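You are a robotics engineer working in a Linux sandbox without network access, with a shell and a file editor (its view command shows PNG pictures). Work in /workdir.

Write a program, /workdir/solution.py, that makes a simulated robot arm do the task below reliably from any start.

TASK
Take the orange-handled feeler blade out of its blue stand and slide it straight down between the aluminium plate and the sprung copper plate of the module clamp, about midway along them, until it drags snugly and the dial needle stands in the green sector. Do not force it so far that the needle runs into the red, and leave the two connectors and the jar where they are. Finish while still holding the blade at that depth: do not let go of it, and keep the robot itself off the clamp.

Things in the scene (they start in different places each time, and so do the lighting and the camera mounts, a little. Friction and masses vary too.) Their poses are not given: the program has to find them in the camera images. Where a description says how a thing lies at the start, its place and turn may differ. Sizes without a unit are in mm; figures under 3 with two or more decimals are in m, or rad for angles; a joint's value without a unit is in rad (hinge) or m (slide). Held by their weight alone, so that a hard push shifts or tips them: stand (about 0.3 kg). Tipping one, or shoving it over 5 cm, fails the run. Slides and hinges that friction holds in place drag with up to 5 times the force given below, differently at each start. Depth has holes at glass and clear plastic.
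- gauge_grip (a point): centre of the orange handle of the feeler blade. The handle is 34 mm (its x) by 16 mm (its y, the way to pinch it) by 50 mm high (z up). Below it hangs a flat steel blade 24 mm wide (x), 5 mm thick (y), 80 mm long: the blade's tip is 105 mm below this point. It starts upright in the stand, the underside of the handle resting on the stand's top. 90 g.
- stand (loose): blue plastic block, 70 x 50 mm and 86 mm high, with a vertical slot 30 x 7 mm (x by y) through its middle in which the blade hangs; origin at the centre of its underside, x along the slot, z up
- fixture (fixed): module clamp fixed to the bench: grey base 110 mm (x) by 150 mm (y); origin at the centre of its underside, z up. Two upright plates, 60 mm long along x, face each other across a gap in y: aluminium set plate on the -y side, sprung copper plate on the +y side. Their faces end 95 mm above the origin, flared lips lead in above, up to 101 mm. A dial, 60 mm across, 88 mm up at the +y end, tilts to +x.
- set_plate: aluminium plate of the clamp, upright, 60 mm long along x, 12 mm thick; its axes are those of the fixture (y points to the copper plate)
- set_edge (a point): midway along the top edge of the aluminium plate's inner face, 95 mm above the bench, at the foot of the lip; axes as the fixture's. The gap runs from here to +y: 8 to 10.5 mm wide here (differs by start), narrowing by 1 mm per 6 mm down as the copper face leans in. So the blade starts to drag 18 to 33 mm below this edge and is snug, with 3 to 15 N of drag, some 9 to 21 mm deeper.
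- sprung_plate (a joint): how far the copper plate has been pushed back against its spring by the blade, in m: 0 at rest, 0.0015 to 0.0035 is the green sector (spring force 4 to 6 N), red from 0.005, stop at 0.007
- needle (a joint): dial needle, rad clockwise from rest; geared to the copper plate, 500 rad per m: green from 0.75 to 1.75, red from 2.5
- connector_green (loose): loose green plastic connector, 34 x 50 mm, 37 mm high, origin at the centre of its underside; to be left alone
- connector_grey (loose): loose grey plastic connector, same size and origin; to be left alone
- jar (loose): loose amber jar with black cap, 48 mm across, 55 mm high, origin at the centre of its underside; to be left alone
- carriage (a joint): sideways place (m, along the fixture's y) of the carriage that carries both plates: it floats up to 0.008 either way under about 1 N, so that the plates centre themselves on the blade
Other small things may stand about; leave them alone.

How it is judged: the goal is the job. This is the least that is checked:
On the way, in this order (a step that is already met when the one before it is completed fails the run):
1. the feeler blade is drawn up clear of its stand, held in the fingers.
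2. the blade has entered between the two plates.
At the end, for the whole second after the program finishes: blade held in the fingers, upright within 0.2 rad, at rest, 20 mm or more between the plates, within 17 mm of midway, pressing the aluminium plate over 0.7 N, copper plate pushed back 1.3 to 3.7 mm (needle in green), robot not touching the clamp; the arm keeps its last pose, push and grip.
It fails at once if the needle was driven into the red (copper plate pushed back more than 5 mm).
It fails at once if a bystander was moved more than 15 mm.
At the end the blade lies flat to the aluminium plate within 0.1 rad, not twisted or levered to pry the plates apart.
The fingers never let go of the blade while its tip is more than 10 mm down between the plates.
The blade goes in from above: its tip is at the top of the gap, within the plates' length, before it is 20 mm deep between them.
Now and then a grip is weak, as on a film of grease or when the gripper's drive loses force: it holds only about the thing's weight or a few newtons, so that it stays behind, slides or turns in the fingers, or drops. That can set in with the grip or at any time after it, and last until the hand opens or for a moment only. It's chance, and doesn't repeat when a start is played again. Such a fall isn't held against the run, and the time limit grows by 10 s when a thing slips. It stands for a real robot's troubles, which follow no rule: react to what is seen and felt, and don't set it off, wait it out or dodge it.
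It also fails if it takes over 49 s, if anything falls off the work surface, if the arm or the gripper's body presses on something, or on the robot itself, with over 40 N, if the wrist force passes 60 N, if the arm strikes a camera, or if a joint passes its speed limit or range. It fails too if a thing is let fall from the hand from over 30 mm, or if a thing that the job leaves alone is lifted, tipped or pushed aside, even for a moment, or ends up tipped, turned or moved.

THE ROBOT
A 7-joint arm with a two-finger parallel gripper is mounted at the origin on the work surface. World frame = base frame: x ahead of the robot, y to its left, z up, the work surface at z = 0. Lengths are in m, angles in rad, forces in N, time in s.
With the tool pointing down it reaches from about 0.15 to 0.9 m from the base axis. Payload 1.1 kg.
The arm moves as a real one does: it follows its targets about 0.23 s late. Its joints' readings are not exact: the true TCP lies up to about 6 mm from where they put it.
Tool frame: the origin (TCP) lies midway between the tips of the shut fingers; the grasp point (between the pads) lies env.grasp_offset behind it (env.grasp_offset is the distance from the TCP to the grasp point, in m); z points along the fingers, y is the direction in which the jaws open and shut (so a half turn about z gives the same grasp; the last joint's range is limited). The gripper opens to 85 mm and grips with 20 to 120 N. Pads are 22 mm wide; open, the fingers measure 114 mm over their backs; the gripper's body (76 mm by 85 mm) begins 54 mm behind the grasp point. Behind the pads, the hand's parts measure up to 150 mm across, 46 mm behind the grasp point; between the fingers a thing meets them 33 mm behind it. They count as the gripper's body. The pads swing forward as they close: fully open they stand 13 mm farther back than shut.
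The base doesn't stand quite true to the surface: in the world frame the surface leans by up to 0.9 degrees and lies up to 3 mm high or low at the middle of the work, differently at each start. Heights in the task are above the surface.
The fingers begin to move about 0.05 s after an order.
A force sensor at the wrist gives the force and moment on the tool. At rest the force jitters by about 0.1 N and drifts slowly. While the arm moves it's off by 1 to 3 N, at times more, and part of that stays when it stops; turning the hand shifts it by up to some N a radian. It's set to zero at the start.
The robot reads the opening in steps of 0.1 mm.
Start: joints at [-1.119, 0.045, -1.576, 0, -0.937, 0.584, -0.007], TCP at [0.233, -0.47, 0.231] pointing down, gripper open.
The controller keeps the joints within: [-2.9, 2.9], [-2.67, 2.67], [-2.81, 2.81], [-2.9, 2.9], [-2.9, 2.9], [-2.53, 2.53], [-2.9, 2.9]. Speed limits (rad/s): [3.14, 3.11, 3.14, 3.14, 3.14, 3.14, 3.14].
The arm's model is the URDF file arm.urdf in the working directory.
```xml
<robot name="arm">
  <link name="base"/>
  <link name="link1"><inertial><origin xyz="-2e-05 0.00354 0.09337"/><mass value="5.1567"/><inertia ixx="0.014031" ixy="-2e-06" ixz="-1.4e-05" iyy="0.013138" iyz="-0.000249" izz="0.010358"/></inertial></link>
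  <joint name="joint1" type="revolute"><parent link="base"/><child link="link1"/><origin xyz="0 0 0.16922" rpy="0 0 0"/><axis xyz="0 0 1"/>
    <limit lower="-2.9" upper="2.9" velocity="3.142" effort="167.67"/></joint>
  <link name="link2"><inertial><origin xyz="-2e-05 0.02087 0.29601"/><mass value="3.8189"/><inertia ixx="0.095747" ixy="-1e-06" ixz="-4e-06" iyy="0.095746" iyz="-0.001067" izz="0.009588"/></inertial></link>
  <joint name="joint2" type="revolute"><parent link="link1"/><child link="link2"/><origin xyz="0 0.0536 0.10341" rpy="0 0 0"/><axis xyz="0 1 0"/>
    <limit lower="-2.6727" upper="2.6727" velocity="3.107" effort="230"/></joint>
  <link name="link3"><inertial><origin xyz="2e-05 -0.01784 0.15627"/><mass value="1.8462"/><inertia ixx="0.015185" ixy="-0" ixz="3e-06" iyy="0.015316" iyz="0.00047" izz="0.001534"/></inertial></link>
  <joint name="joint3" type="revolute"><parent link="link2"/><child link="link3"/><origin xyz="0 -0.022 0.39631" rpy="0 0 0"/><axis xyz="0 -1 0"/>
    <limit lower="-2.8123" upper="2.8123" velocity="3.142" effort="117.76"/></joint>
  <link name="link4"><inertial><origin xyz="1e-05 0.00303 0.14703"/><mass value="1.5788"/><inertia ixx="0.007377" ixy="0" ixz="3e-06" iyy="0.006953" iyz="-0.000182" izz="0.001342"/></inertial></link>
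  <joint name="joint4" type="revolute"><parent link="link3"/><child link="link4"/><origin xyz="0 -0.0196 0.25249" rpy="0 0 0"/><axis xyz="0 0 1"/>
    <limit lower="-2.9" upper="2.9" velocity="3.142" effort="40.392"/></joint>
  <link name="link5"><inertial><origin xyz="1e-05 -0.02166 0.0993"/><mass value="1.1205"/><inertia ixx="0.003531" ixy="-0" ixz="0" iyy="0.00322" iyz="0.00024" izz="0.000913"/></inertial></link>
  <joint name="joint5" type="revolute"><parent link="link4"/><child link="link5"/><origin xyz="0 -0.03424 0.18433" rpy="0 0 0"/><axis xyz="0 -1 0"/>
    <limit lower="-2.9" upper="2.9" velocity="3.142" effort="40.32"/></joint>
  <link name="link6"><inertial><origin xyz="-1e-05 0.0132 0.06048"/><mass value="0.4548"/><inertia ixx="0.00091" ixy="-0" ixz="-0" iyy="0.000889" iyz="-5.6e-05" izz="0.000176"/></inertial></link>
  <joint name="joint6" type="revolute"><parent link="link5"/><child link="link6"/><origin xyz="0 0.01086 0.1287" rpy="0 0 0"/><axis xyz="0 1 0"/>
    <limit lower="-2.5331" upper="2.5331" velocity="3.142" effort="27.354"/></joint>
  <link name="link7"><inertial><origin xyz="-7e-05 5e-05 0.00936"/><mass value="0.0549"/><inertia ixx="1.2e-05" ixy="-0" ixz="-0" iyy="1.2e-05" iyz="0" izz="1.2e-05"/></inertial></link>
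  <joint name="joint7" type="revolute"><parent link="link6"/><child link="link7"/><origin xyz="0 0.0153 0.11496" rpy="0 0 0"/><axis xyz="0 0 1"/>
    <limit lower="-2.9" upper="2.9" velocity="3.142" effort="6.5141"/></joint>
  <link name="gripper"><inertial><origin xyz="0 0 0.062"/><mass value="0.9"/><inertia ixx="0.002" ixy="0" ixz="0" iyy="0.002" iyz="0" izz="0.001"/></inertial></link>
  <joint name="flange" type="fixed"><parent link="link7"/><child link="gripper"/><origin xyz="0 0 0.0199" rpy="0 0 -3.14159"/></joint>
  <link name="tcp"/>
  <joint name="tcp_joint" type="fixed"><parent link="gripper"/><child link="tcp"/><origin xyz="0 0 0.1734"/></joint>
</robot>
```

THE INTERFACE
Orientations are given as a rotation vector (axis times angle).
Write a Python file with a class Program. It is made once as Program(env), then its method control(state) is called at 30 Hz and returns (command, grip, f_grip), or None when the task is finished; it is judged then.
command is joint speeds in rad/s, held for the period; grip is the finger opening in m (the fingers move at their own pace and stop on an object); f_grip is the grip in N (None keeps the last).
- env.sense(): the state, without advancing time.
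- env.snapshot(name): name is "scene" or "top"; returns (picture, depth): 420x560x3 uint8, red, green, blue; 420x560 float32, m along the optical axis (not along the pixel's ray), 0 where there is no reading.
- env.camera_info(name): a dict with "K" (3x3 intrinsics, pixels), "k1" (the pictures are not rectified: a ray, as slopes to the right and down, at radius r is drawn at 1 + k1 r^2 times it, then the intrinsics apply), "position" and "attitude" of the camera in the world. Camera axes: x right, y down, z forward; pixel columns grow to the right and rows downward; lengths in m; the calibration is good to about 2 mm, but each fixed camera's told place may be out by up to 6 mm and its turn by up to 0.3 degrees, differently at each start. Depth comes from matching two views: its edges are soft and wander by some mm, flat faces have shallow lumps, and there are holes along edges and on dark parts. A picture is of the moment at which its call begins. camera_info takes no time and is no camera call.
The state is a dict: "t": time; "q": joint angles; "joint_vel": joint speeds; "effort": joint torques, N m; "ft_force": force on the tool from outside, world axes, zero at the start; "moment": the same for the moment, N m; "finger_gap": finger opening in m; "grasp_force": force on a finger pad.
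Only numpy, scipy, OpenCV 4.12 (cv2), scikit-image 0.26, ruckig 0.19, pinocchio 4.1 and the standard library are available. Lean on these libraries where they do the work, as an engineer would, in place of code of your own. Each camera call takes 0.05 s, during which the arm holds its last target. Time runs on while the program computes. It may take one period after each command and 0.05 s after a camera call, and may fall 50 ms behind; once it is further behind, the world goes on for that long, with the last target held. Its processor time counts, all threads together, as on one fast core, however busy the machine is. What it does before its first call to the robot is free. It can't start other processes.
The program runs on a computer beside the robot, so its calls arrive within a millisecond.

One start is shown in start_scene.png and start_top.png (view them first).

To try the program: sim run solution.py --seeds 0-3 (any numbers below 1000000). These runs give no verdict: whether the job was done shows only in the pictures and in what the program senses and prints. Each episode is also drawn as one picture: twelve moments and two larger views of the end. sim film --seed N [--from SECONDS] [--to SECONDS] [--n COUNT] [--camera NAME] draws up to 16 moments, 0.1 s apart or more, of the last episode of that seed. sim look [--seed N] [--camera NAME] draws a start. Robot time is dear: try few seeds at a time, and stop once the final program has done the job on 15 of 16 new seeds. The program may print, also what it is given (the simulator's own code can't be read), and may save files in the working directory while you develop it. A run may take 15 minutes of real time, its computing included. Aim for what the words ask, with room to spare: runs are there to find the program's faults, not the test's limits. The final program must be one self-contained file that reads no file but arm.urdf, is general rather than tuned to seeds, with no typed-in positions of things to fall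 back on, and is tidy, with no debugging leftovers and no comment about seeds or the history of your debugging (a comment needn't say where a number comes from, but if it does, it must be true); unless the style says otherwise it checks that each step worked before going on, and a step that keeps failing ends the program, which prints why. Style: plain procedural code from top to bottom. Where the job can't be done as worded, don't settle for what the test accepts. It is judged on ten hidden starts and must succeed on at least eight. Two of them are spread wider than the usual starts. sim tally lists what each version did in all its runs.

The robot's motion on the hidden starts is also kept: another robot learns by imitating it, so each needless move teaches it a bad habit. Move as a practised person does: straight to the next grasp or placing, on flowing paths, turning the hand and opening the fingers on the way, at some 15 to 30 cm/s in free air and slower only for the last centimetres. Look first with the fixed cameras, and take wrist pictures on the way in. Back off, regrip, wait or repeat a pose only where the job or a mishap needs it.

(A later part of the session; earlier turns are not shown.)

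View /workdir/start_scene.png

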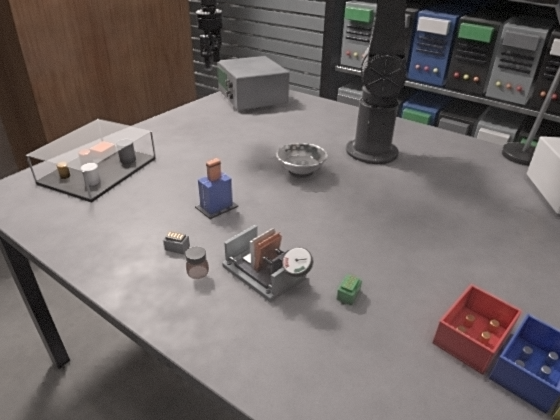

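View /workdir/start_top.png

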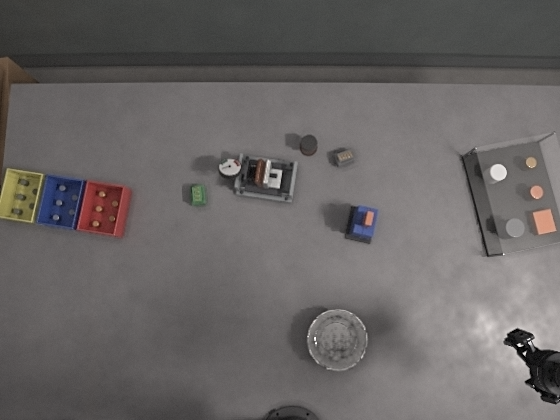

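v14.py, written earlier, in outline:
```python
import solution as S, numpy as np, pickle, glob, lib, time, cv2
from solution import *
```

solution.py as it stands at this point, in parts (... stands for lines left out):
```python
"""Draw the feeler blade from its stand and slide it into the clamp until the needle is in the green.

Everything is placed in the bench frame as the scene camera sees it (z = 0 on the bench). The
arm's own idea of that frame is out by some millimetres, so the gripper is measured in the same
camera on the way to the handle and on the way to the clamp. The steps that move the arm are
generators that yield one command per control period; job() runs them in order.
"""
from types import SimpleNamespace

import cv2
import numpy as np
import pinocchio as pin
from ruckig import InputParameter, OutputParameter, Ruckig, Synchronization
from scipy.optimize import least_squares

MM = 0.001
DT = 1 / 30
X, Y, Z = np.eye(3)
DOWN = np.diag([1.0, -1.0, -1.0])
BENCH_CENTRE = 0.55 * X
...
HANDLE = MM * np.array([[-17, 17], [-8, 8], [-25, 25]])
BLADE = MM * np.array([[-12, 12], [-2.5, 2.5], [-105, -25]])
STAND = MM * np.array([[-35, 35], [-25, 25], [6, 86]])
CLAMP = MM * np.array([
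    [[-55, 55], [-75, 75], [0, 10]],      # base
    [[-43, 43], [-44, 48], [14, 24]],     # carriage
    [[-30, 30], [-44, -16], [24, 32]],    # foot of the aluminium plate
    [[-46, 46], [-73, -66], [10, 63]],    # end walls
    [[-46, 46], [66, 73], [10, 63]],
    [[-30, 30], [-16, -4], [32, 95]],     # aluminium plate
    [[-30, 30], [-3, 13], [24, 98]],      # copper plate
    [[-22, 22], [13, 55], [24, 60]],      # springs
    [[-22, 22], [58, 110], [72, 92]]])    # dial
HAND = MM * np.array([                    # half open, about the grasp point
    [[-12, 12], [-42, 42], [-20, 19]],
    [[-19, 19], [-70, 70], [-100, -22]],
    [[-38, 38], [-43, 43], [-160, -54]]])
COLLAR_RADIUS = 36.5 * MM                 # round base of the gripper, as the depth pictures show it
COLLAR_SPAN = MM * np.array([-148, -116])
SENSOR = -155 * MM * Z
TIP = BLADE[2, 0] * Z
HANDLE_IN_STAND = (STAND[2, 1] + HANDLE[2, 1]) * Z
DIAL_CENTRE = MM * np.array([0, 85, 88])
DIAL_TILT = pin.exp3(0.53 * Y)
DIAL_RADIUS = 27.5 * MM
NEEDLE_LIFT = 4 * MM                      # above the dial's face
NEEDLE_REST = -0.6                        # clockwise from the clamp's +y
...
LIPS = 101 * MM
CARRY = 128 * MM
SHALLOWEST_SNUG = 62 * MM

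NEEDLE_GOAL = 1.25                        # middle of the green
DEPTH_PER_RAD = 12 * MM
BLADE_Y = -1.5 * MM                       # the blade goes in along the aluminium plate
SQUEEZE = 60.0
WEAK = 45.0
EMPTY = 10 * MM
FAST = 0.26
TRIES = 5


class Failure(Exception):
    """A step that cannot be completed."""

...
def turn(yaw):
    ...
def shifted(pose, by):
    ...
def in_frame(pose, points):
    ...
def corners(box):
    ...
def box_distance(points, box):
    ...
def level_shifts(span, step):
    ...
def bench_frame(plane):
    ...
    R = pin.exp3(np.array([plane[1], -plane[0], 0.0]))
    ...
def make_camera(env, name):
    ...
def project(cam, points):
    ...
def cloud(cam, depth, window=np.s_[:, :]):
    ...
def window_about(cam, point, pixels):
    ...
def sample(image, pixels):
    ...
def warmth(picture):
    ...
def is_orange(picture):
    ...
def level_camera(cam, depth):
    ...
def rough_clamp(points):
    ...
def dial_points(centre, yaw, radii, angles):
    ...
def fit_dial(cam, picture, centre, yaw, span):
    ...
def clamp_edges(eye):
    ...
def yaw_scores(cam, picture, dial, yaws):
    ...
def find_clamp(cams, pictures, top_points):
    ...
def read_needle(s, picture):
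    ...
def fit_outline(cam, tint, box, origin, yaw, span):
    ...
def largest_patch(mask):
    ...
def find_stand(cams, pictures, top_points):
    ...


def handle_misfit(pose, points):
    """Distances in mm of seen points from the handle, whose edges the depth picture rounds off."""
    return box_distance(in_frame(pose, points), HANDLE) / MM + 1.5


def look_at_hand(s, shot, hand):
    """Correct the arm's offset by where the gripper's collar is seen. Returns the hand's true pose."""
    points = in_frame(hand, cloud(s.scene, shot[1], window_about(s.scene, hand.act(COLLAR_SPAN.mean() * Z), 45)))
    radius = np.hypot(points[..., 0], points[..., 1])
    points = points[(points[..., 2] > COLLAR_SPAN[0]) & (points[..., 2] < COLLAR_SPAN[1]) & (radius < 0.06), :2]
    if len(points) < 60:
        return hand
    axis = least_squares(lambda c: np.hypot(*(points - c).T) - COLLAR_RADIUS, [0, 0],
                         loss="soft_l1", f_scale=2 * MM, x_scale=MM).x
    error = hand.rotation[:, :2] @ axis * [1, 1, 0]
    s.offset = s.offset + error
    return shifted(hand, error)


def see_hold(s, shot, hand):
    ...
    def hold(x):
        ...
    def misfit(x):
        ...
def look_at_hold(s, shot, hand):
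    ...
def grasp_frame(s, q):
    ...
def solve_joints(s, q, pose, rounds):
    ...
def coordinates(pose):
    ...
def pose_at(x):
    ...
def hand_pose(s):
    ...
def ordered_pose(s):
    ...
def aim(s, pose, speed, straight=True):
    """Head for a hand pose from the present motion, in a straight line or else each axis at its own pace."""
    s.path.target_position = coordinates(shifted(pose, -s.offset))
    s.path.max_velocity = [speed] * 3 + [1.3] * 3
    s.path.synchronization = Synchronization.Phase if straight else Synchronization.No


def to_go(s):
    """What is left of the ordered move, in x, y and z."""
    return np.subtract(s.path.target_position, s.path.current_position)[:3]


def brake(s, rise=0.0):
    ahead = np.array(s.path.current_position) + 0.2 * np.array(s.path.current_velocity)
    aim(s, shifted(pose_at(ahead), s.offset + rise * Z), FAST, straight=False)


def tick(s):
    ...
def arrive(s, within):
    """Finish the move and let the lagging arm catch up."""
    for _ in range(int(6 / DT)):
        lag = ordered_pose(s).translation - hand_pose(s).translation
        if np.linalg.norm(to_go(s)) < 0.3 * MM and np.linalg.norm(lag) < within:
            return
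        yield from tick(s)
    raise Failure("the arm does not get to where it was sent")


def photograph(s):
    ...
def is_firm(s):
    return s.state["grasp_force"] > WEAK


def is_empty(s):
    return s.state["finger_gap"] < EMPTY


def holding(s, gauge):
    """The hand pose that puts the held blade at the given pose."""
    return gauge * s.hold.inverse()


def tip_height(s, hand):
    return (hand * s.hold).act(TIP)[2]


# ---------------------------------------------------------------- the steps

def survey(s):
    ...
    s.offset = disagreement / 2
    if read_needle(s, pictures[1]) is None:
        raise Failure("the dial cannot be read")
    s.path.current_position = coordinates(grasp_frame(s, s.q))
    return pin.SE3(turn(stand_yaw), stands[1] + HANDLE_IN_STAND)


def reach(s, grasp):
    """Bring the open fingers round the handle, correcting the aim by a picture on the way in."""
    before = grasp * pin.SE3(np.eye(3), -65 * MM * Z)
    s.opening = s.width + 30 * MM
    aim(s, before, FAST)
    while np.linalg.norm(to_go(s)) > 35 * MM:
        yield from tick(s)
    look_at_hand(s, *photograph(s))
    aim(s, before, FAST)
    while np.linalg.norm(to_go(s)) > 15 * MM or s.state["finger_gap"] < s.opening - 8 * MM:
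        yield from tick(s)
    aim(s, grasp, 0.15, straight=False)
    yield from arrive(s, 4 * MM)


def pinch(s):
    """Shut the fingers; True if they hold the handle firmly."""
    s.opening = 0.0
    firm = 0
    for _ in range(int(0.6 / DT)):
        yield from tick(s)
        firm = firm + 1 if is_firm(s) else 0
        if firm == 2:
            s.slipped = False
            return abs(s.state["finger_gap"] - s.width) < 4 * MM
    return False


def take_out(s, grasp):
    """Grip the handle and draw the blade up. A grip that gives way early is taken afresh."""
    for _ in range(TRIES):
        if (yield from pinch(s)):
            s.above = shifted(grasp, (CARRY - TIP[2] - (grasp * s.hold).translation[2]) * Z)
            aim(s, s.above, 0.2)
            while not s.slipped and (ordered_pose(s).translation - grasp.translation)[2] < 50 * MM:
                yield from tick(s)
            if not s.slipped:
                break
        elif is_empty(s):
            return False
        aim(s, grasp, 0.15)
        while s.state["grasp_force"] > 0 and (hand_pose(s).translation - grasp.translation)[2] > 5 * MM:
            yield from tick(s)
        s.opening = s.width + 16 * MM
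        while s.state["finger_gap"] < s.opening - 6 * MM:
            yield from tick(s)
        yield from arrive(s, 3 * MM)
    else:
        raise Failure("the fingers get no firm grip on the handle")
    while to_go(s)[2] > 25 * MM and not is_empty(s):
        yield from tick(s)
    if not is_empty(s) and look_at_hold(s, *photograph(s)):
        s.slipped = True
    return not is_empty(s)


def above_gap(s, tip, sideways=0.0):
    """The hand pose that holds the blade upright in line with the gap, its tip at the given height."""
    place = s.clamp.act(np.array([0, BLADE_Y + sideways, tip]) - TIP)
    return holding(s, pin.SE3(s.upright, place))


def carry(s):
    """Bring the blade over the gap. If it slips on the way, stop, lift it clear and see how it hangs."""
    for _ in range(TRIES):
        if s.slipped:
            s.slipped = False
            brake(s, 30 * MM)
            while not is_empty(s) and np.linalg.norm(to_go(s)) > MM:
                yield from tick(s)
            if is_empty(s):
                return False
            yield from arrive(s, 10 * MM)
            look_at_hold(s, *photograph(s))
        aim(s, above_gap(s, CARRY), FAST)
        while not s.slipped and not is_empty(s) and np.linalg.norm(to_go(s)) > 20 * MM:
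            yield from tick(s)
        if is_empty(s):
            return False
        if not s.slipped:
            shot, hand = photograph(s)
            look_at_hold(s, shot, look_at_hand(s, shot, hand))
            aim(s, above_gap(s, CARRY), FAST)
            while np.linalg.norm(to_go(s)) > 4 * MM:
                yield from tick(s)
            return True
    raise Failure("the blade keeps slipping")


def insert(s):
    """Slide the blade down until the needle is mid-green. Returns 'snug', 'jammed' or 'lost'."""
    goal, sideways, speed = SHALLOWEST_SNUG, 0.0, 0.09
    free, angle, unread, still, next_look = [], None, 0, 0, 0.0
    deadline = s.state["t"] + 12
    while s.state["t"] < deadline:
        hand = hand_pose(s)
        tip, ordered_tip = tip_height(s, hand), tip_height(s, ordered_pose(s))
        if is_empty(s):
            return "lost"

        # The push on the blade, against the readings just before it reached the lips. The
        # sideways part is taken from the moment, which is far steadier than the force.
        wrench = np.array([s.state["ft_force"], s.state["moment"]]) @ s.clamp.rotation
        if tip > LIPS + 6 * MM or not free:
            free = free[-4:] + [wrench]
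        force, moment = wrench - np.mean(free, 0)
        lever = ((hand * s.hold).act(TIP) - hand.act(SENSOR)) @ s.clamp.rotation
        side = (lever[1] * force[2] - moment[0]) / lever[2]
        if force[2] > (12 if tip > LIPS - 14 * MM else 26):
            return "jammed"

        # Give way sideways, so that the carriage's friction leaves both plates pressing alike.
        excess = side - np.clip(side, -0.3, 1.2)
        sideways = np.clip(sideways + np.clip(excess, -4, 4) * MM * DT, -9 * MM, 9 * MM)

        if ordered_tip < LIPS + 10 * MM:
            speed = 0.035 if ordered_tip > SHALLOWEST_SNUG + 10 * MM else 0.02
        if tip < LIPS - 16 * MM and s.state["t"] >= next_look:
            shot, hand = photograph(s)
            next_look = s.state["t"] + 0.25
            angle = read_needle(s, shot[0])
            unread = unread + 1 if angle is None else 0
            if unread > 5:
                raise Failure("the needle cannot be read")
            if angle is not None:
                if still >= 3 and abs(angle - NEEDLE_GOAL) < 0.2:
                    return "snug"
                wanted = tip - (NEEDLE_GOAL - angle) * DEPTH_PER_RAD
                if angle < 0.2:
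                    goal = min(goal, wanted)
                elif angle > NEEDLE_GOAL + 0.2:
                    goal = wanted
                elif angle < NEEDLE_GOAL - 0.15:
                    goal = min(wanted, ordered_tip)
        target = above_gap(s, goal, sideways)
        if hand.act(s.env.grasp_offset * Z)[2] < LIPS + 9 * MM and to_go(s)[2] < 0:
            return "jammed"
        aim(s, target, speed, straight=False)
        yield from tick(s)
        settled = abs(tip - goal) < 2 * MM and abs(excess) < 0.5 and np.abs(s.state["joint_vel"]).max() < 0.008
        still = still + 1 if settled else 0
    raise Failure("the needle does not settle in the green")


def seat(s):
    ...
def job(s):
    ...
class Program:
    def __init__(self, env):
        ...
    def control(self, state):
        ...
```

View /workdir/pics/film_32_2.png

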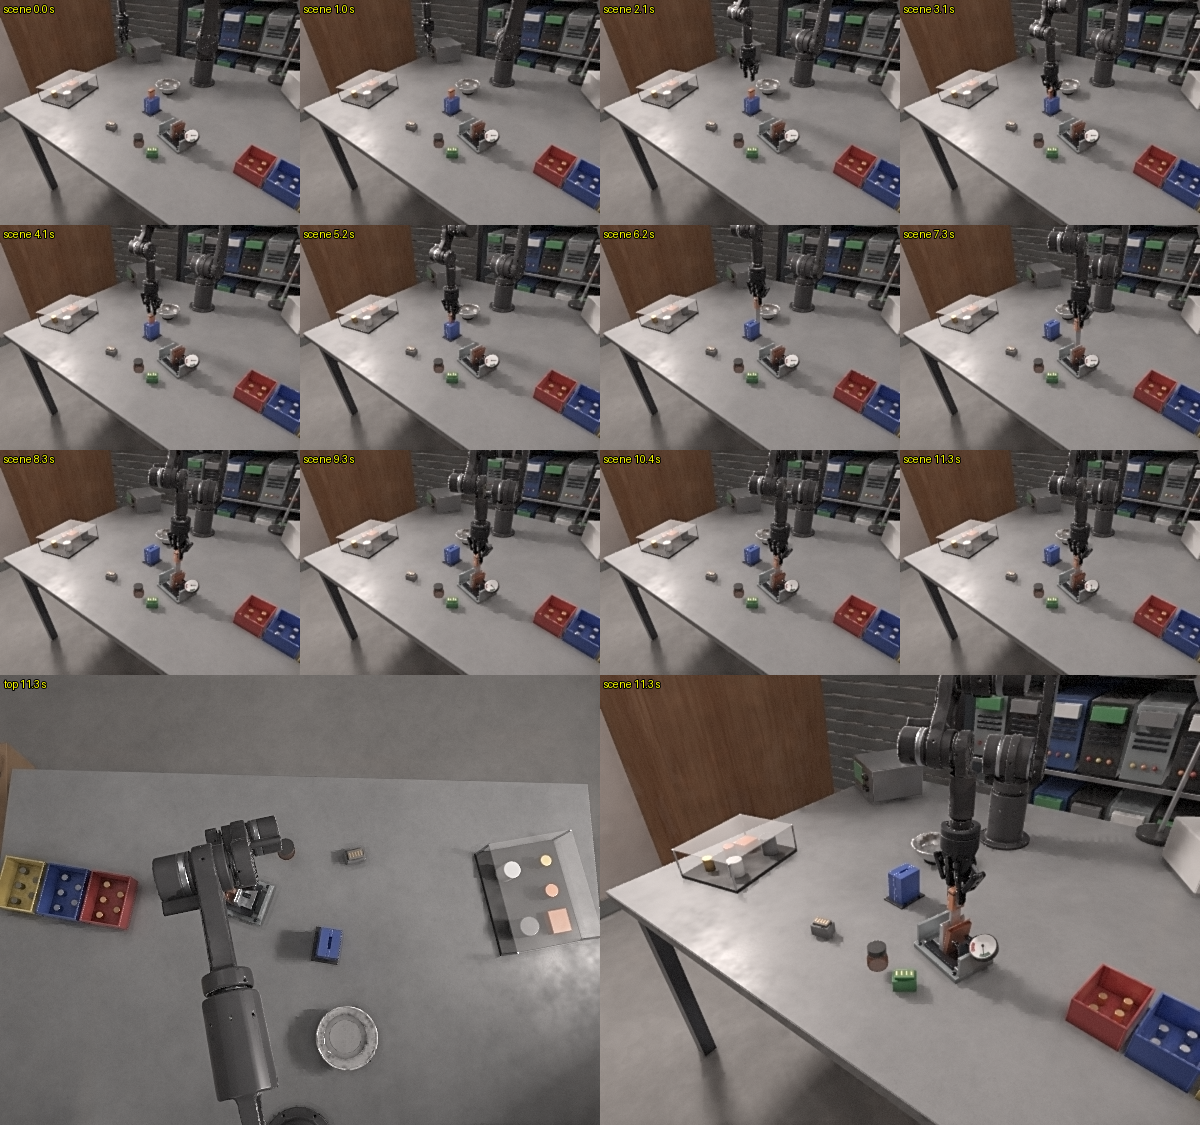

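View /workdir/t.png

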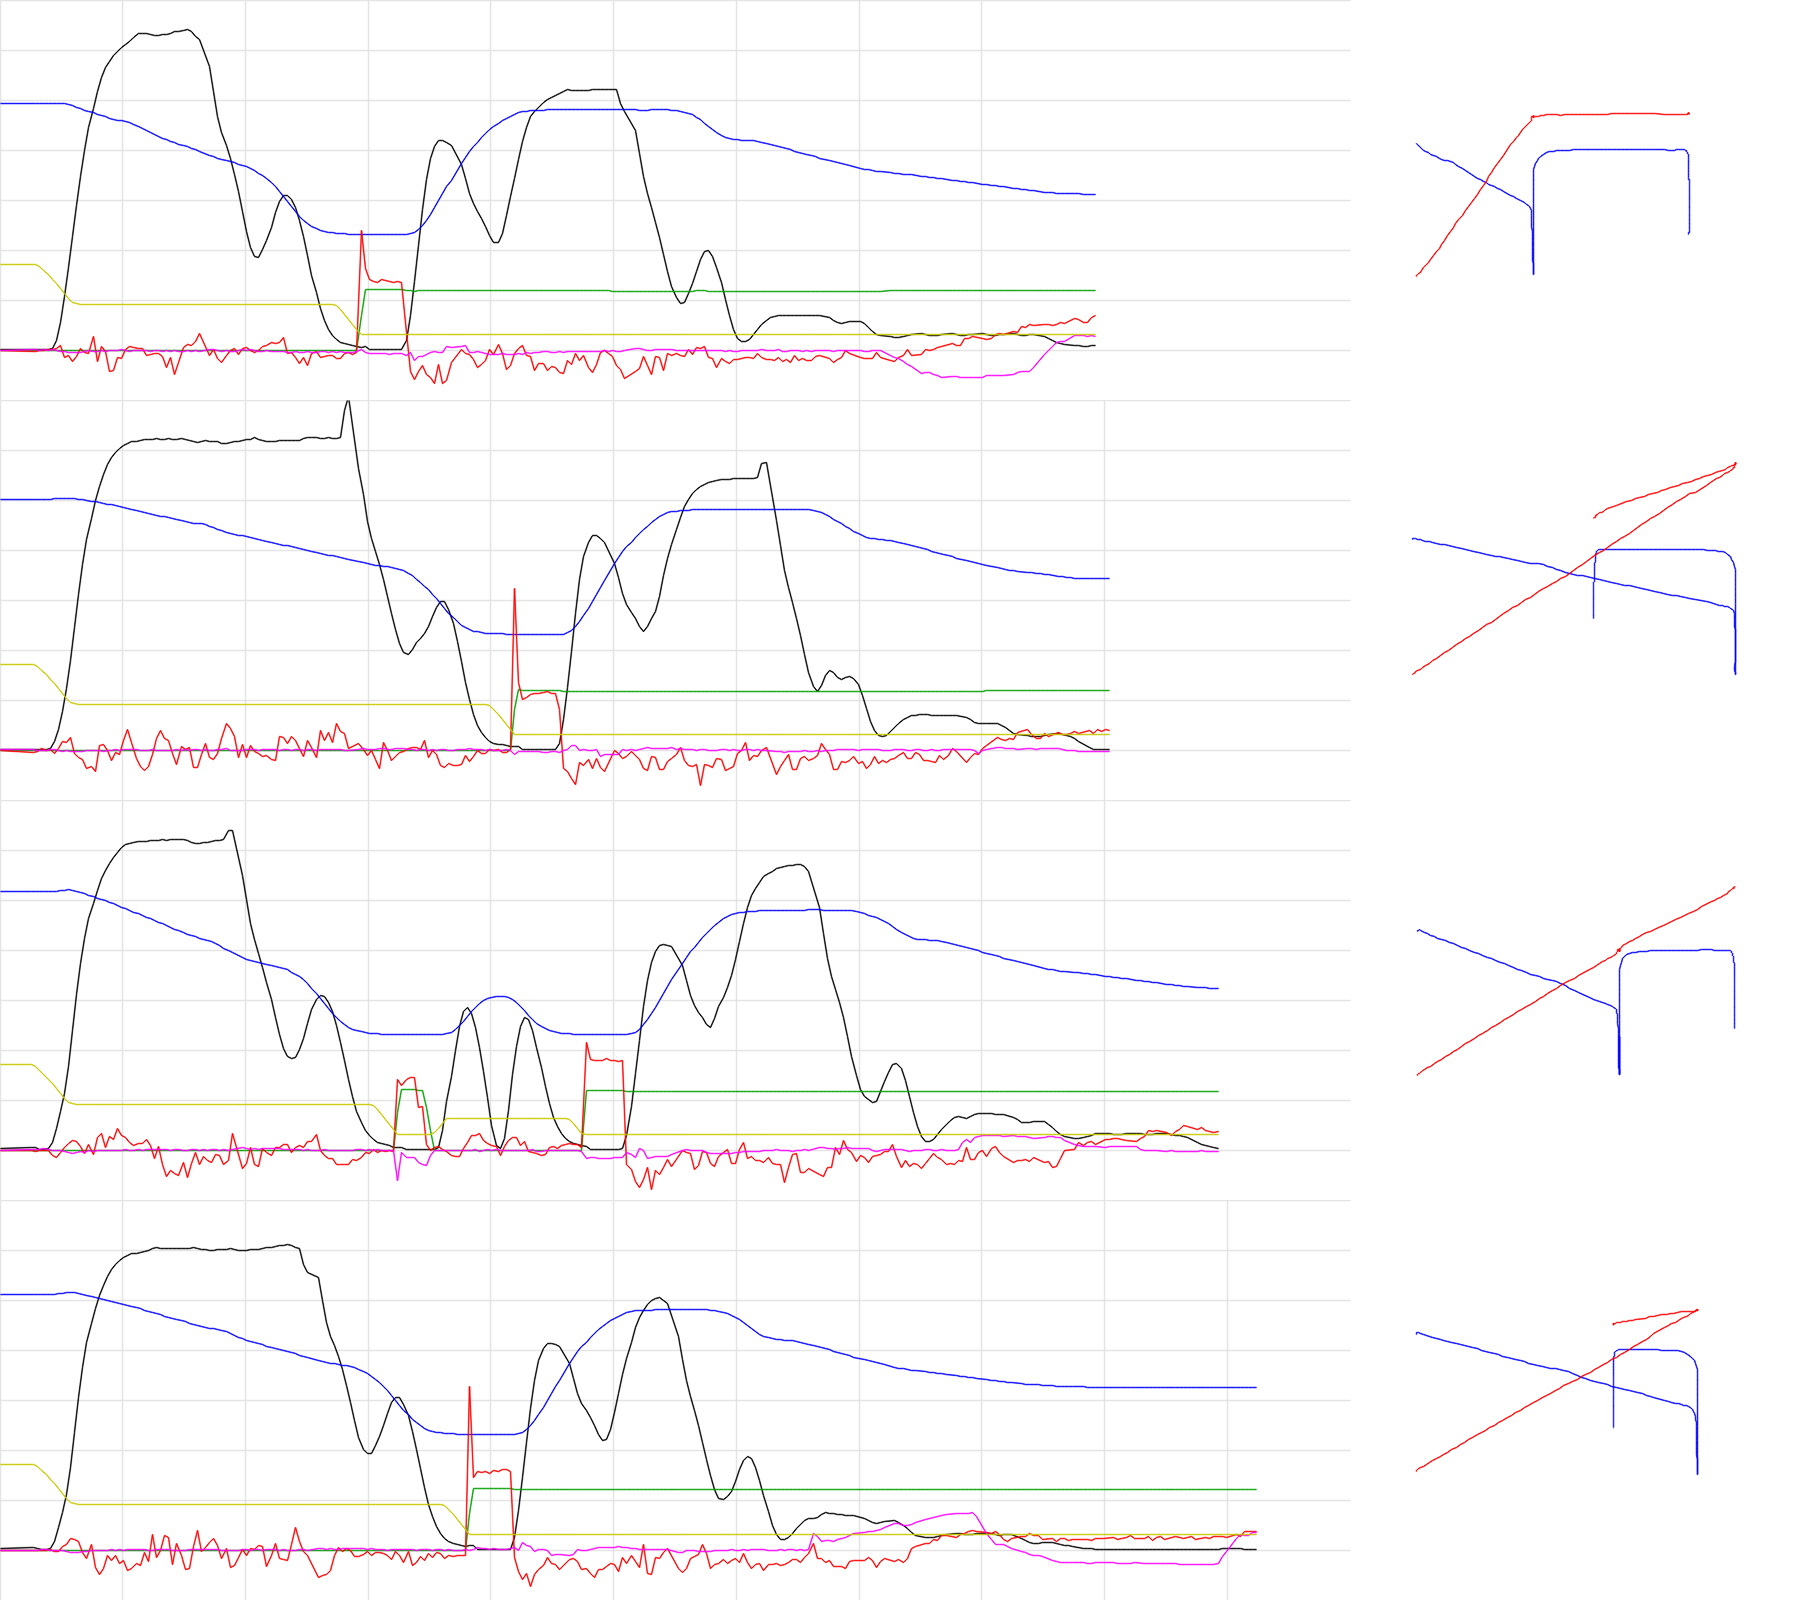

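```bash
cd /workdir; python3 - <<'E'
s=open('solution.py').read()
def rep(a,b):
    global s
    assert s.count(a)==1,a
    s=s.replace(a,b)
def between(a,b,new):
    global s
    i=s.index(a);j=s.index(b,i);s=s[:i]+new+s[j:]
rep("from types import SimpleNamespace","from itertools import product\nfrom types import SimpleNamespace")
rep("FAST = 0.26","FAST = 0.24")
rep("def look_at_hand(",'''def new_points(cam, shot, first_shot):
    """What stands in front of the first picture: points on the handle, and all others but the stand's."""
    (picture, depth), (first_picture, first_depth) = shot, first_shot
    points = cloud(cam, depth)
    valid = (depth > 0) & (first_depth > 0)
    nearer = cv2.blur(np.where(valid, np.clip(first_depth - depth, -0.02, 0.02), 0), (3, 3)) > 3.5 * MM
    on_bench = (np.abs(points - [0.55, 0, 0.11]) < [0.4, 0.55, 0.11]).all(-1) & (warmth(picture) > -15)
    orange = is_orange(picture)
    unchanged = np.abs(warmth(picture) - warmth(first_picture)) < 12
    high = points[..., 2] > LIPS + 8 * MM
    handle = largest_patch(on_bench & orange & ((nearer & ~unchanged) | high))
    return points[handle], points[on_bench & nearer & ~orange], points[on_bench]


def find_loose_gauge(s):
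    """The pose of the blade wherever it has come to lie, and the points of everything round it."""
    views = [new_points(cam, s.env.snapshot(cam.name), first) for cam, first in zip((s.top, s.scene), s.first_shots)]
    best = max((view[0] for view in views), key=len)
    if len(best) < 30:
        raise Failure("the dropped blade is not to be seen")
    middle = np.median(best, 0)
    handle, others, around = (np.vstack(part) - middle for part in zip(*views))
    handle = handle[np.linalg.norm(handle, axis=1) < 45 * MM]
    others = others[np.abs(np.linalg.norm(others, axis=1) - 72 * MM) < 38 * MM]

    # The blade points the way along which most of the other new points lie.
    ways = np.array([turn(yaw) @ pin.exp3(dip * Y) @ X
                     for yaw in np.radians(np.arange(0, 360, 6)) for dip in np.radians(np.arange(-66, 91, 6))])
    along = others @ ways.T
    near = (along > 0) & ((others**2).sum(1)[:, None] - along**2 < (15 * MM)**2)
    way = near.sum(0).argmax()
    blade = others[near[:, way]]
    if len(blade) < 20:
        raise Failure("cannot tell which way the dropped blade points")
    start = pin.Quaternion.FromTwoVectors(-Z, blade.mean(0)).matrix()
    handle, blade = handle[::len(handle) // 150 + 1] + middle, blade[::len(blade) // 150 + 1] + middle

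    def pose(x):
        return pin.SE3(start @ pin.exp3(0.02 * x[3:]), middle + MM * x[:3])

    def misfit(x):
        sunk = np.minimum((np.vstack([corners(HANDLE), corners(BLADE)]) @ pose(x).rotation.T + pose(x).translation)[:, 2], 0)
        return np.r_[handle_misfit(pose(x), handle), box_distance(in_frame(pose(x), blade), BLADE) / MM + 1, 8 * sunk / MM]

    fits = [least_squares(misfit, [0, 0, -5, 0, 0, roll / 0.02], loss="soft_l1", f_scale=2.0, max_nfev=20)
            for roll in np.radians([0, 60, 120])]
    gauge = pose(min(fits, key=lambda fit: fit.cost).x)
    if gauge.translation[2] < 14 * MM and abs(gauge.rotation[2, 1]) > 0.9:
        gauge = lying_flat(gauge)
    around = around[(np.linalg.norm(around, axis=1) < 0.22) & (around[:, 2] + middle[2] > 12 * MM)] + middle
    apart = np.minimum(*(box_distance(in_frame(gauge, around), box) for box in (HANDLE, BLADE)))
    return gauge, around[apart > 10 * MM]


def lying_flat(gauge):
    """The nearest pose that rests on the bench, on the handle's broad side and the blade's tip."""
    heading = np.arctan2(gauge.rotation[1, 2], gauge.rotation[0, 2])
    R = turn(heading) @ pin.exp3(-0.06 * Y) @ np.c_[Y, Z, X]
    return pin.SE3(R, gauge.translation * [1, 1, 0] + 9.5 * MM * Z)


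def look_at_hand(''')
between('    points = in_frame(hand, cloud(s.scene, shot[1], window_about(s.scene, hand.act(COLLAR','    s.offset = s.offset + error','''    points = in_frame(hand, cloud(s.scene, shot[1], window_about(s.scene, hand.act(COLLAR_SPAN.mean() * Z), 45)))
    radius = np.hypot(points[..., 0], points[..., 1])
    points = points[(points[..., 2] > COLLAR_SPAN[0]) & (points[..., 2] < COLLAR_SPAN[1]) & (radius < 0.06), :2]
    if len(points) < 60:
        return hand
    fit = least_squares(lambda xy: np.hypot(*(points - xy @ hand.rotation[:2, :2]).T) - COLLAR_RADIUS, [0, 0],
                        loss="soft_l1", f_scale=2 * MM, x_scale=MM)
    error = np.r_[fit.x, 0]
''')
between('def reach(','def pinch(','''def lowest_point(hand):
    return min((corners(box) @ hand.rotation.T)[:, 2].min() for box in HAND) + hand.translation[2]


def can_follow(s, poses):
    """Whether the joints can follow a straight path through the hand poses."""
    q, start = s.q, np.array(s.path.current_position)
    for pose in poses:
        for x in np.linspace(start, coordinates(pose), 12):
            q = solve_joints(s, q, pose_at(x), 2)
        if np.linalg.norm(pin.log6(grasp_frame(s, q).actInv(pose)).vector) > 2 * MM:
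            return False
        start = x
    return True


def plan_grasp(s, gauge, obstacles):
    """Choose how to pinch the handle: across its thickness from above if it stands, else from a slant
    that lets the hand turn it upright. Sets the hold and returns the hand's pose."""
    options = []
    for axis, side, slant, half_turn in product((1, 0), (1, -1), np.radians(np.arange(-60, 61, 15)), (0, np.pi)):
        jaw = side * np.eye(3)[axis]
        R = pin.exp3(slant * jaw) @ np.c_[np.cross(jaw, -Z), jaw, -Z]
        grasp = gauge * pin.SE3(R, -3 * MM * R[:, 2])
        rise = max(0, 2 * MM - lowest_point(grasp))
        upright = s.clamp.rotation @ turn(half_turn)
        tilt = np.arccos(np.clip(-grasp.rotation[2, 2], -1, 1))
        twists = [np.linalg.norm(pin.log3(rotation @ DOWN)) for rotation in (grasp.rotation, upright @ R)]
        hides_dial = -(turn(half_turn) @ R)[:2, 2].sum()
        if rise < 20 * MM and tilt < 1.1 and max(twists) < 2.5:
            cost = tilt**2 + slant**2 + 0.5 * hides_dial * abs(slant) + 0.1 * sum(twists) + 0.3 * (axis == 0)
            options.append((cost, axis, shifted(grasp, rise * Z), upright))
    for _, axis, grasp, s.upright in sorted(options, key=lambda option: option[0]):
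        s.width, s.hold = np.ptp(HANDLE[axis]), grasp.actInv(gauge)
        in_the_way = max(sum((box_distance(in_frame(shifted(grasp, up * Z), obstacles), box) < 2 * MM).sum()
                             for box in HAND) for up in (0, 0.03, 0.06))
        if in_the_way < 8 and can_follow(s, [shifted(grasp, 0.1 * Z), grasp, drawn_up(s, grasp), above_gap(s, CARRY)]):
            return grasp
    raise Failure("the handle lies where the fingers cannot get at it")


def touch_bench(s, grasp):
    """For a grasp down at the bench: feel for it with the fingertips and correct the arm's height."""
    aim(s, shifted(grasp, 10 * MM * Z), 0.15, straight=False)
    yield from arrive(s, 3 * MM)
    unloaded = s.state["ft_force"][2]
    aim(s, shifted(grasp, -14 * MM * Z), 0.012, straight=False)
    while s.state["ft_force"][2] - unloaded < 4:
        if to_go(s)[2] > -0.3 * MM:
            raise Failure("the fingers do not find the bench")
        yield from tick(s)
    error = lowest_point(hand_pose(s) * pin.SE3(np.eye(3), -4.5 * MM * Z))
    if error > 9 * MM:
        raise Failure("something is in the fingers' way")
    s.offset = s.offset - error * Z


def reach(s, grasp):
    """Bring the open fingers round the handle, correcting the aim by a picture on the way in."""
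    before = shifted(grasp, max(65 * MM, 0.16 - grasp.translation[2]) * Z)
    s.opening = 55 * MM
    aim(s, before, FAST)
    while np.linalg.norm(to_go(s)) > 40 * MM or turn_to_go(s) > 0.4:
        yield from tick(s)
    look_at_hand(s, *photograph(s))
    aim(s, before, FAST)
    while np.linalg.norm(to_go(s)) > 22 * MM or turn_to_go(s) > 0.15 or s.state["finger_gap"] < s.opening - 8 * MM:
        yield from tick(s)
    if lowest_point(grasp) < 10 * MM:
        yield from touch_bench(s, grasp)
    aim(s, grasp, 0.17, straight=False)
    yield from arrive(s, 2 * MM if lowest_point(grasp) < 10 * MM else 4 * MM)


''')
rep('''            s.above = shifted(grasp, (CARRY - TIP[2] - (grasp * s.hold).translation[2]) * Z)
            aim(s, s.above, 0.2)
''','''            aim(s, drawn_up(s, grasp), 0.2)
''')
rep('''def above_gap(s, tip, sideways=0.0):
    """The hand pose that holds the blade upright in line with the gap, its tip at the given height."""
    place = s.clamp.act(np.array([0, BLADE_Y + sideways, tip]) - TIP)
    return holding(s, pin.SE3(s.upright, place))


''','')
between('def holding(','def tip_height','''def drawn_up(s, grasp):
    """The hand pose straight above the grasp, with the handle at carrying height."""
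    return shifted(grasp, (CARRY - TIP[2] - (grasp * s.hold).translation[2]) * Z)


def above_gap(s, tip, sideways=0.0):
    """The hand pose that holds the blade upright in line with the gap, its tip at the given height."""
    place = s.clamp.act(np.array([0, BLADE_Y + sideways, tip]) - TIP)
    return pin.SE3(s.upright, place) * s.hold.inverse()


''')
rep('def brake(','''def turn_to_go(s):
    return np.linalg.norm(np.subtract(s.path.target_position, s.path.current_position)[3:])


def brake(''')
rep("if np.linalg.norm(to_go(s)) < 0.3 * MM and np.linalg.norm(lag) < within:","if np.linalg.norm(to_go(s)) < 0.3 * MM and turn_to_go(s) < 0.01 and np.linalg.norm(lag) < within:")
rep("while not s.slipped and not is_empty(s) and np.linalg.norm(to_go(s)) > 20 * MM:","while not s.slipped and not is_empty(s) and (np.linalg.norm(to_go(s)) > 25 * MM or turn_to_go(s) > 0.15):")
rep("while np.linalg.norm(to_go(s)) > 4 * MM:","while np.linalg.norm(to_go(s)) > 6 * MM or turn_to_go(s) > 0.04:")
rep("goal, sideways, speed = SHALLOWEST_SNUG, 0.0, 0.09","goal, sideways = SHALLOWEST_SNUG, 0.0")
rep("free, angle, unread, still, next_look = [], None, 0, 0, 0.0","free, unread, still, next_look = [], 0, 0, 0.0")
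rep("np.clip(side, -0.3, 1.2)","np.clip(side, -1.2, 2.2)")
rep('''        if ordered_tip < LIPS + 10 * MM:
            speed = 0.035 if ordered_tip > SHALLOWEST_SNUG + 10 * MM else 0.02
''','')
rep("wanted = tip - (NEEDLE_GOAL - angle) * DEPTH_PER_RAD","wanted = tip - (NEEDLE_GOAL - angle) * DEPTH_PER_RAD - MM")
between("        target = above_gap(s, goal, sideways)",'    raise Failure("the needle does not settle','''        if lowest_point(hand) < LIPS + 8 * MM and to_go(s)[2] < -MM:
            return "jammed"
        speed = np.interp(ordered_tip, [SHALLOWEST_SNUG, LIPS - 15 * MM, LIPS + 3 * MM, CARRY], [0.022, 0.04, 0.04, 0.11])
        glide(s, above_gap(s, goal, sideways), speed)
        yield from tick(s)
        moved = np.linalg.norm(hand_pose(s).translation - hand.translation)
        still = still + 1 if abs(tip - goal) < 2.5 * MM and abs(excess) < 0.8 and moved < 0.07 * MM else 0
''')
rep('''    s.path.synchronization = Synchronization.Phase if straight else Synchronization.No
''','''    s.path.synchronization = Synchronization.Phase if straight else Synchronization.No
    s.path.control_interface = ControlInterface.Position
    s.path.target_velocity = [0.0] * 6


def glide(s, pose, speed):
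    """Follow a hand pose that shifts from period to period, at no more than the given speed."""
    aim(s, pose, speed, straight=False)
    left = np.subtract(s.path.target_position, s.path.current_position)
    s.path.target_velocity = np.clip(8 * left, np.negative(s.path.max_velocity), s.path.max_velocity)
    s.path.control_interface = ControlInterface.Velocity
''')
rep("import InputParameter","import ControlInterface, InputParameter")
between('def job(','class Program','''def still_stands(s, gauge):
    """Whether the scene camera still shows the handle at the given pose."""
    spots = corners(MM * np.array([[-8, 0, 8], [0, 0, 0], [-15, 0, 15]])) @ gauge.rotation.T + gauge.translation
    return is_orange(sample(s.env.snapshot("scene")[0], project(s.scene, spots[None]))).mean() > 0.85


def recover(s, gauge, grasp):
    """The blade has left the fingers: find it again; returns its pose and a grasp for it."""
    s.opening = 55 * MM
    brake(s, max(0, 0.2 - lowest_point(ordered_pose(s))) if is_over_clamp(s) else 0)
    yield from arrive(s, 15 * MM)
    if gauge.rotation[2, 2] > 0.99 and still_stands(s, gauge):
        return gauge, plan_grasp(s, gauge, np.empty((0, 3)))
    out_of_view = ordered_pose(s).translation * [1, 1, 0]
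    aim(s, pin.SE3(DOWN, 0.3 * out_of_view / np.linalg.norm(out_of_view) + 0.3 * Z), FAST)
    yield from arrive(s, 20 * MM)
    gauge, obstacles = find_loose_gauge(s)
    return gauge, plan_grasp(s, gauge, obstacles)


def job(s):
    gauge = survey(s)
    grasp = plan_grasp(s, gauge, np.empty((0, 3)))
    for _ in range(TRIES):
        yield from reach(s, grasp)
        if (yield from take_out(s, grasp)) and (yield from seat(s)):
            print("The blade is snug and the needle is in the green.")
            return
        gauge, grasp = yield from recover(s, gauge, grasp)
    raise Failure("the blade keeps getting away")


''')
rep("def recover(s, gauge, grasp)","def recover(s, gauge)");rep("recover(s, gauge, grasp)","recover(s, gauge)")
rep("brake(s, max(0, 0.2 - lowest_point(ordered_pose(s))) if is_over_clamp(s) else 0)","over_clamp = np.linalg.norm(s.clamp.actInv(hand_pose(s).translation)[:2]) < 40 * MM\n    brake(s, max(0, 0.23 - lowest_point(ordered_pose(s))) if over_clamp else 0)")
open('solution.py','w').write(s)
E
cat > inj_drop.py <<'E'

def inject(self,st,r,ph):
    if r is not None and ph=='carry' and not getattr(self,'done',0):
        self.t0=getattr(self,'t0',st['t'])
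        if st['t']-self.t0>DELAY:
            if st['t']-self.t0>DELAY+.2: self.done=1
            return r[0],0.03,60
    return r
DELAY=.55
_fl=find_loose_gauge
def find_loose_gauge(s):
    g,o=_fl(s);EV.append('found %s z%s y%s'%(g.translation*1000,g.rotation[:,2]*100,g.rotation[:,1]*100));return g,o
E
cat solution.py wrap.py inj_drop.py > dev.py; sim run dev.py --seeds 0-1
```

```text
seed 0: ran (8.01 s, 0.11 s of it while the program computed)
  peaks (forces smoothed over 0.04 s; joint_speed as a share of its limit): {'wrist_N': 7.57, 'joint_speed': 0.25}
  printed:
    Stopping: the handle lies where the fingers cannot get at it.
    386881 
      0.0 reach 1.6:hand[-1.1 -0.5] 
      2.6 take_out/pinch 
      3.0 take_out 3.7:hold[-9.   0.   1.7]/0.08 
      3.7 carry 
      4.7 recover found [505.1 -53.8   9.5] z[-20.8  97.6   6. ] y[ 1.2 -5.9 99.8] 
      6.6 
seed 1: ran (11.44 s, 0.17 s of it while the program computed)
  peaks (forces smoothed over 0.04 s; joint_speed as a share of its limit): {'wrist_N': 5.42, 'joint_speed': 0.29}
  printed:
    Stopping: the handle lies where the fingers cannot get at it.
    384437 
      0.0 reach 3.0:hand[-4.1  3.9] 
      4.0 take_out/pinch 
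      4.4 take_out 
      6.0 take_out/pinch 
      6.2 take_out 6.9:hold[-1.8  0.  -0.1]/0.02 
      6.9 carry 
      7.9 recover found [621.1 -16.9   9.5] z[ -8.8 -99.4   6. ] y[ 0.5  6.  99.8] 
      9.9 
seed 0 drawn, picture: /workdir/pics/film_34_0.png
seed 1 drawn, picture: /workdir/pics/film_34_1.png
2 run
```

View /workdir/pics/film_34_0.png

```bash
cd /workdir; cat > v16.py <<'E'
from v14 import *
import sys
rows=[]
for k in sys.argv[1:]:
    d=pickle.load(open('data/run_%s.pkl'%k,'rb'));sh=d['shots'];s,g=mk(d['info'],{n:r for n,t,r in sh[:2]},d['log'][0]['q'])
    i=[j for j,x in enumerate(sh) if x[0]=='top'][1];now={n:r for n,t,r in sh[i:i+2]};s.env.snapshot=lambda n:now[n]
    l=min(d['log'],key=lambda l:abs(l['t']-sh[i][1]));s.q=l['q'];s.state=l;s.path.current_position=coordinates(grasp_frame(s,s.q))
    t=time.process_time();g,o=find_loose_gauge(s);print(k,g.translation*1000,g.rotation[:,2]*100,len(o),time.process_time()-t)
    cf=S.can_follow
    def c2(s,p): r=cf(s,p);print('   follow',r,p[1].rotation[:,2]*100);return r
    S.can_follow=c2
    try: gr=plan_grasp(s,g,o);print('   ok',gr.translation*1000,gr.rotation[:,2]*100,s.hold.translation*1000)
    except Failure as e: print(e)
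    S.can_follow=cf;row=[]
    for c in(s.top,s.scene):
        u,v=project(c,g.translation).astype(int)-[70,45];z=cv2.resize(now[c.name][0][v:v+90,u:u+140,::-1],None,fx=6,fy=6,interpolation=cv2.INTER_CUBIC)
        for b in(HANDLE,BLADE): cv2.polylines(z,[cv2.convexHull(((project(c,corners(b)@g.rotation.T+g.translation)-[u,v]+.5)*6).astype(np.int32))],True,(0,255,0))
        for p in o[::3]: cv2.circle(z,tuple(((project(c,p)-[u,v]+.5)*6).astype(int)),1,(255,255,0))
        row.append(z)
    rows.append(np.hstack(row))
cv2.imwrite('t.png',np.vstack(rows))
E
python3 v16.py 386881 384437
```

View /workdir/t.png

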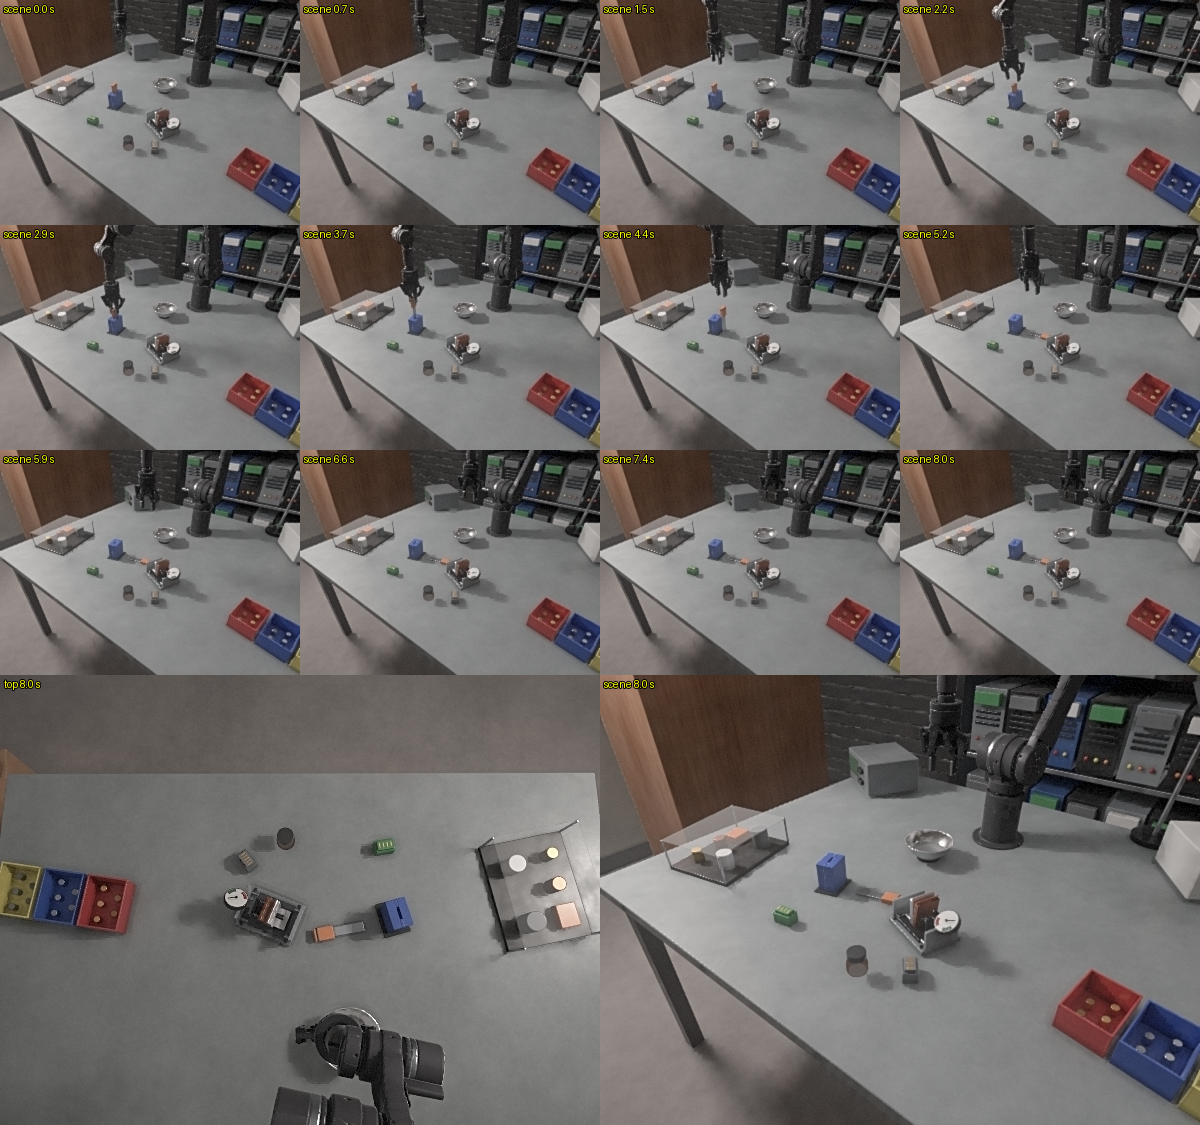

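```text
386881 [505.1 -53.8   9.5] [-20.8  97.6   6. ] 4838 0.5055233590000001
the handle lies where the fingers cannot get at it
384437 [621.1 -16.9   9.5] [ -8.8 -99.4   6. ] 7138 0.490183606
the handle lies where the fingers cannot get at it
```

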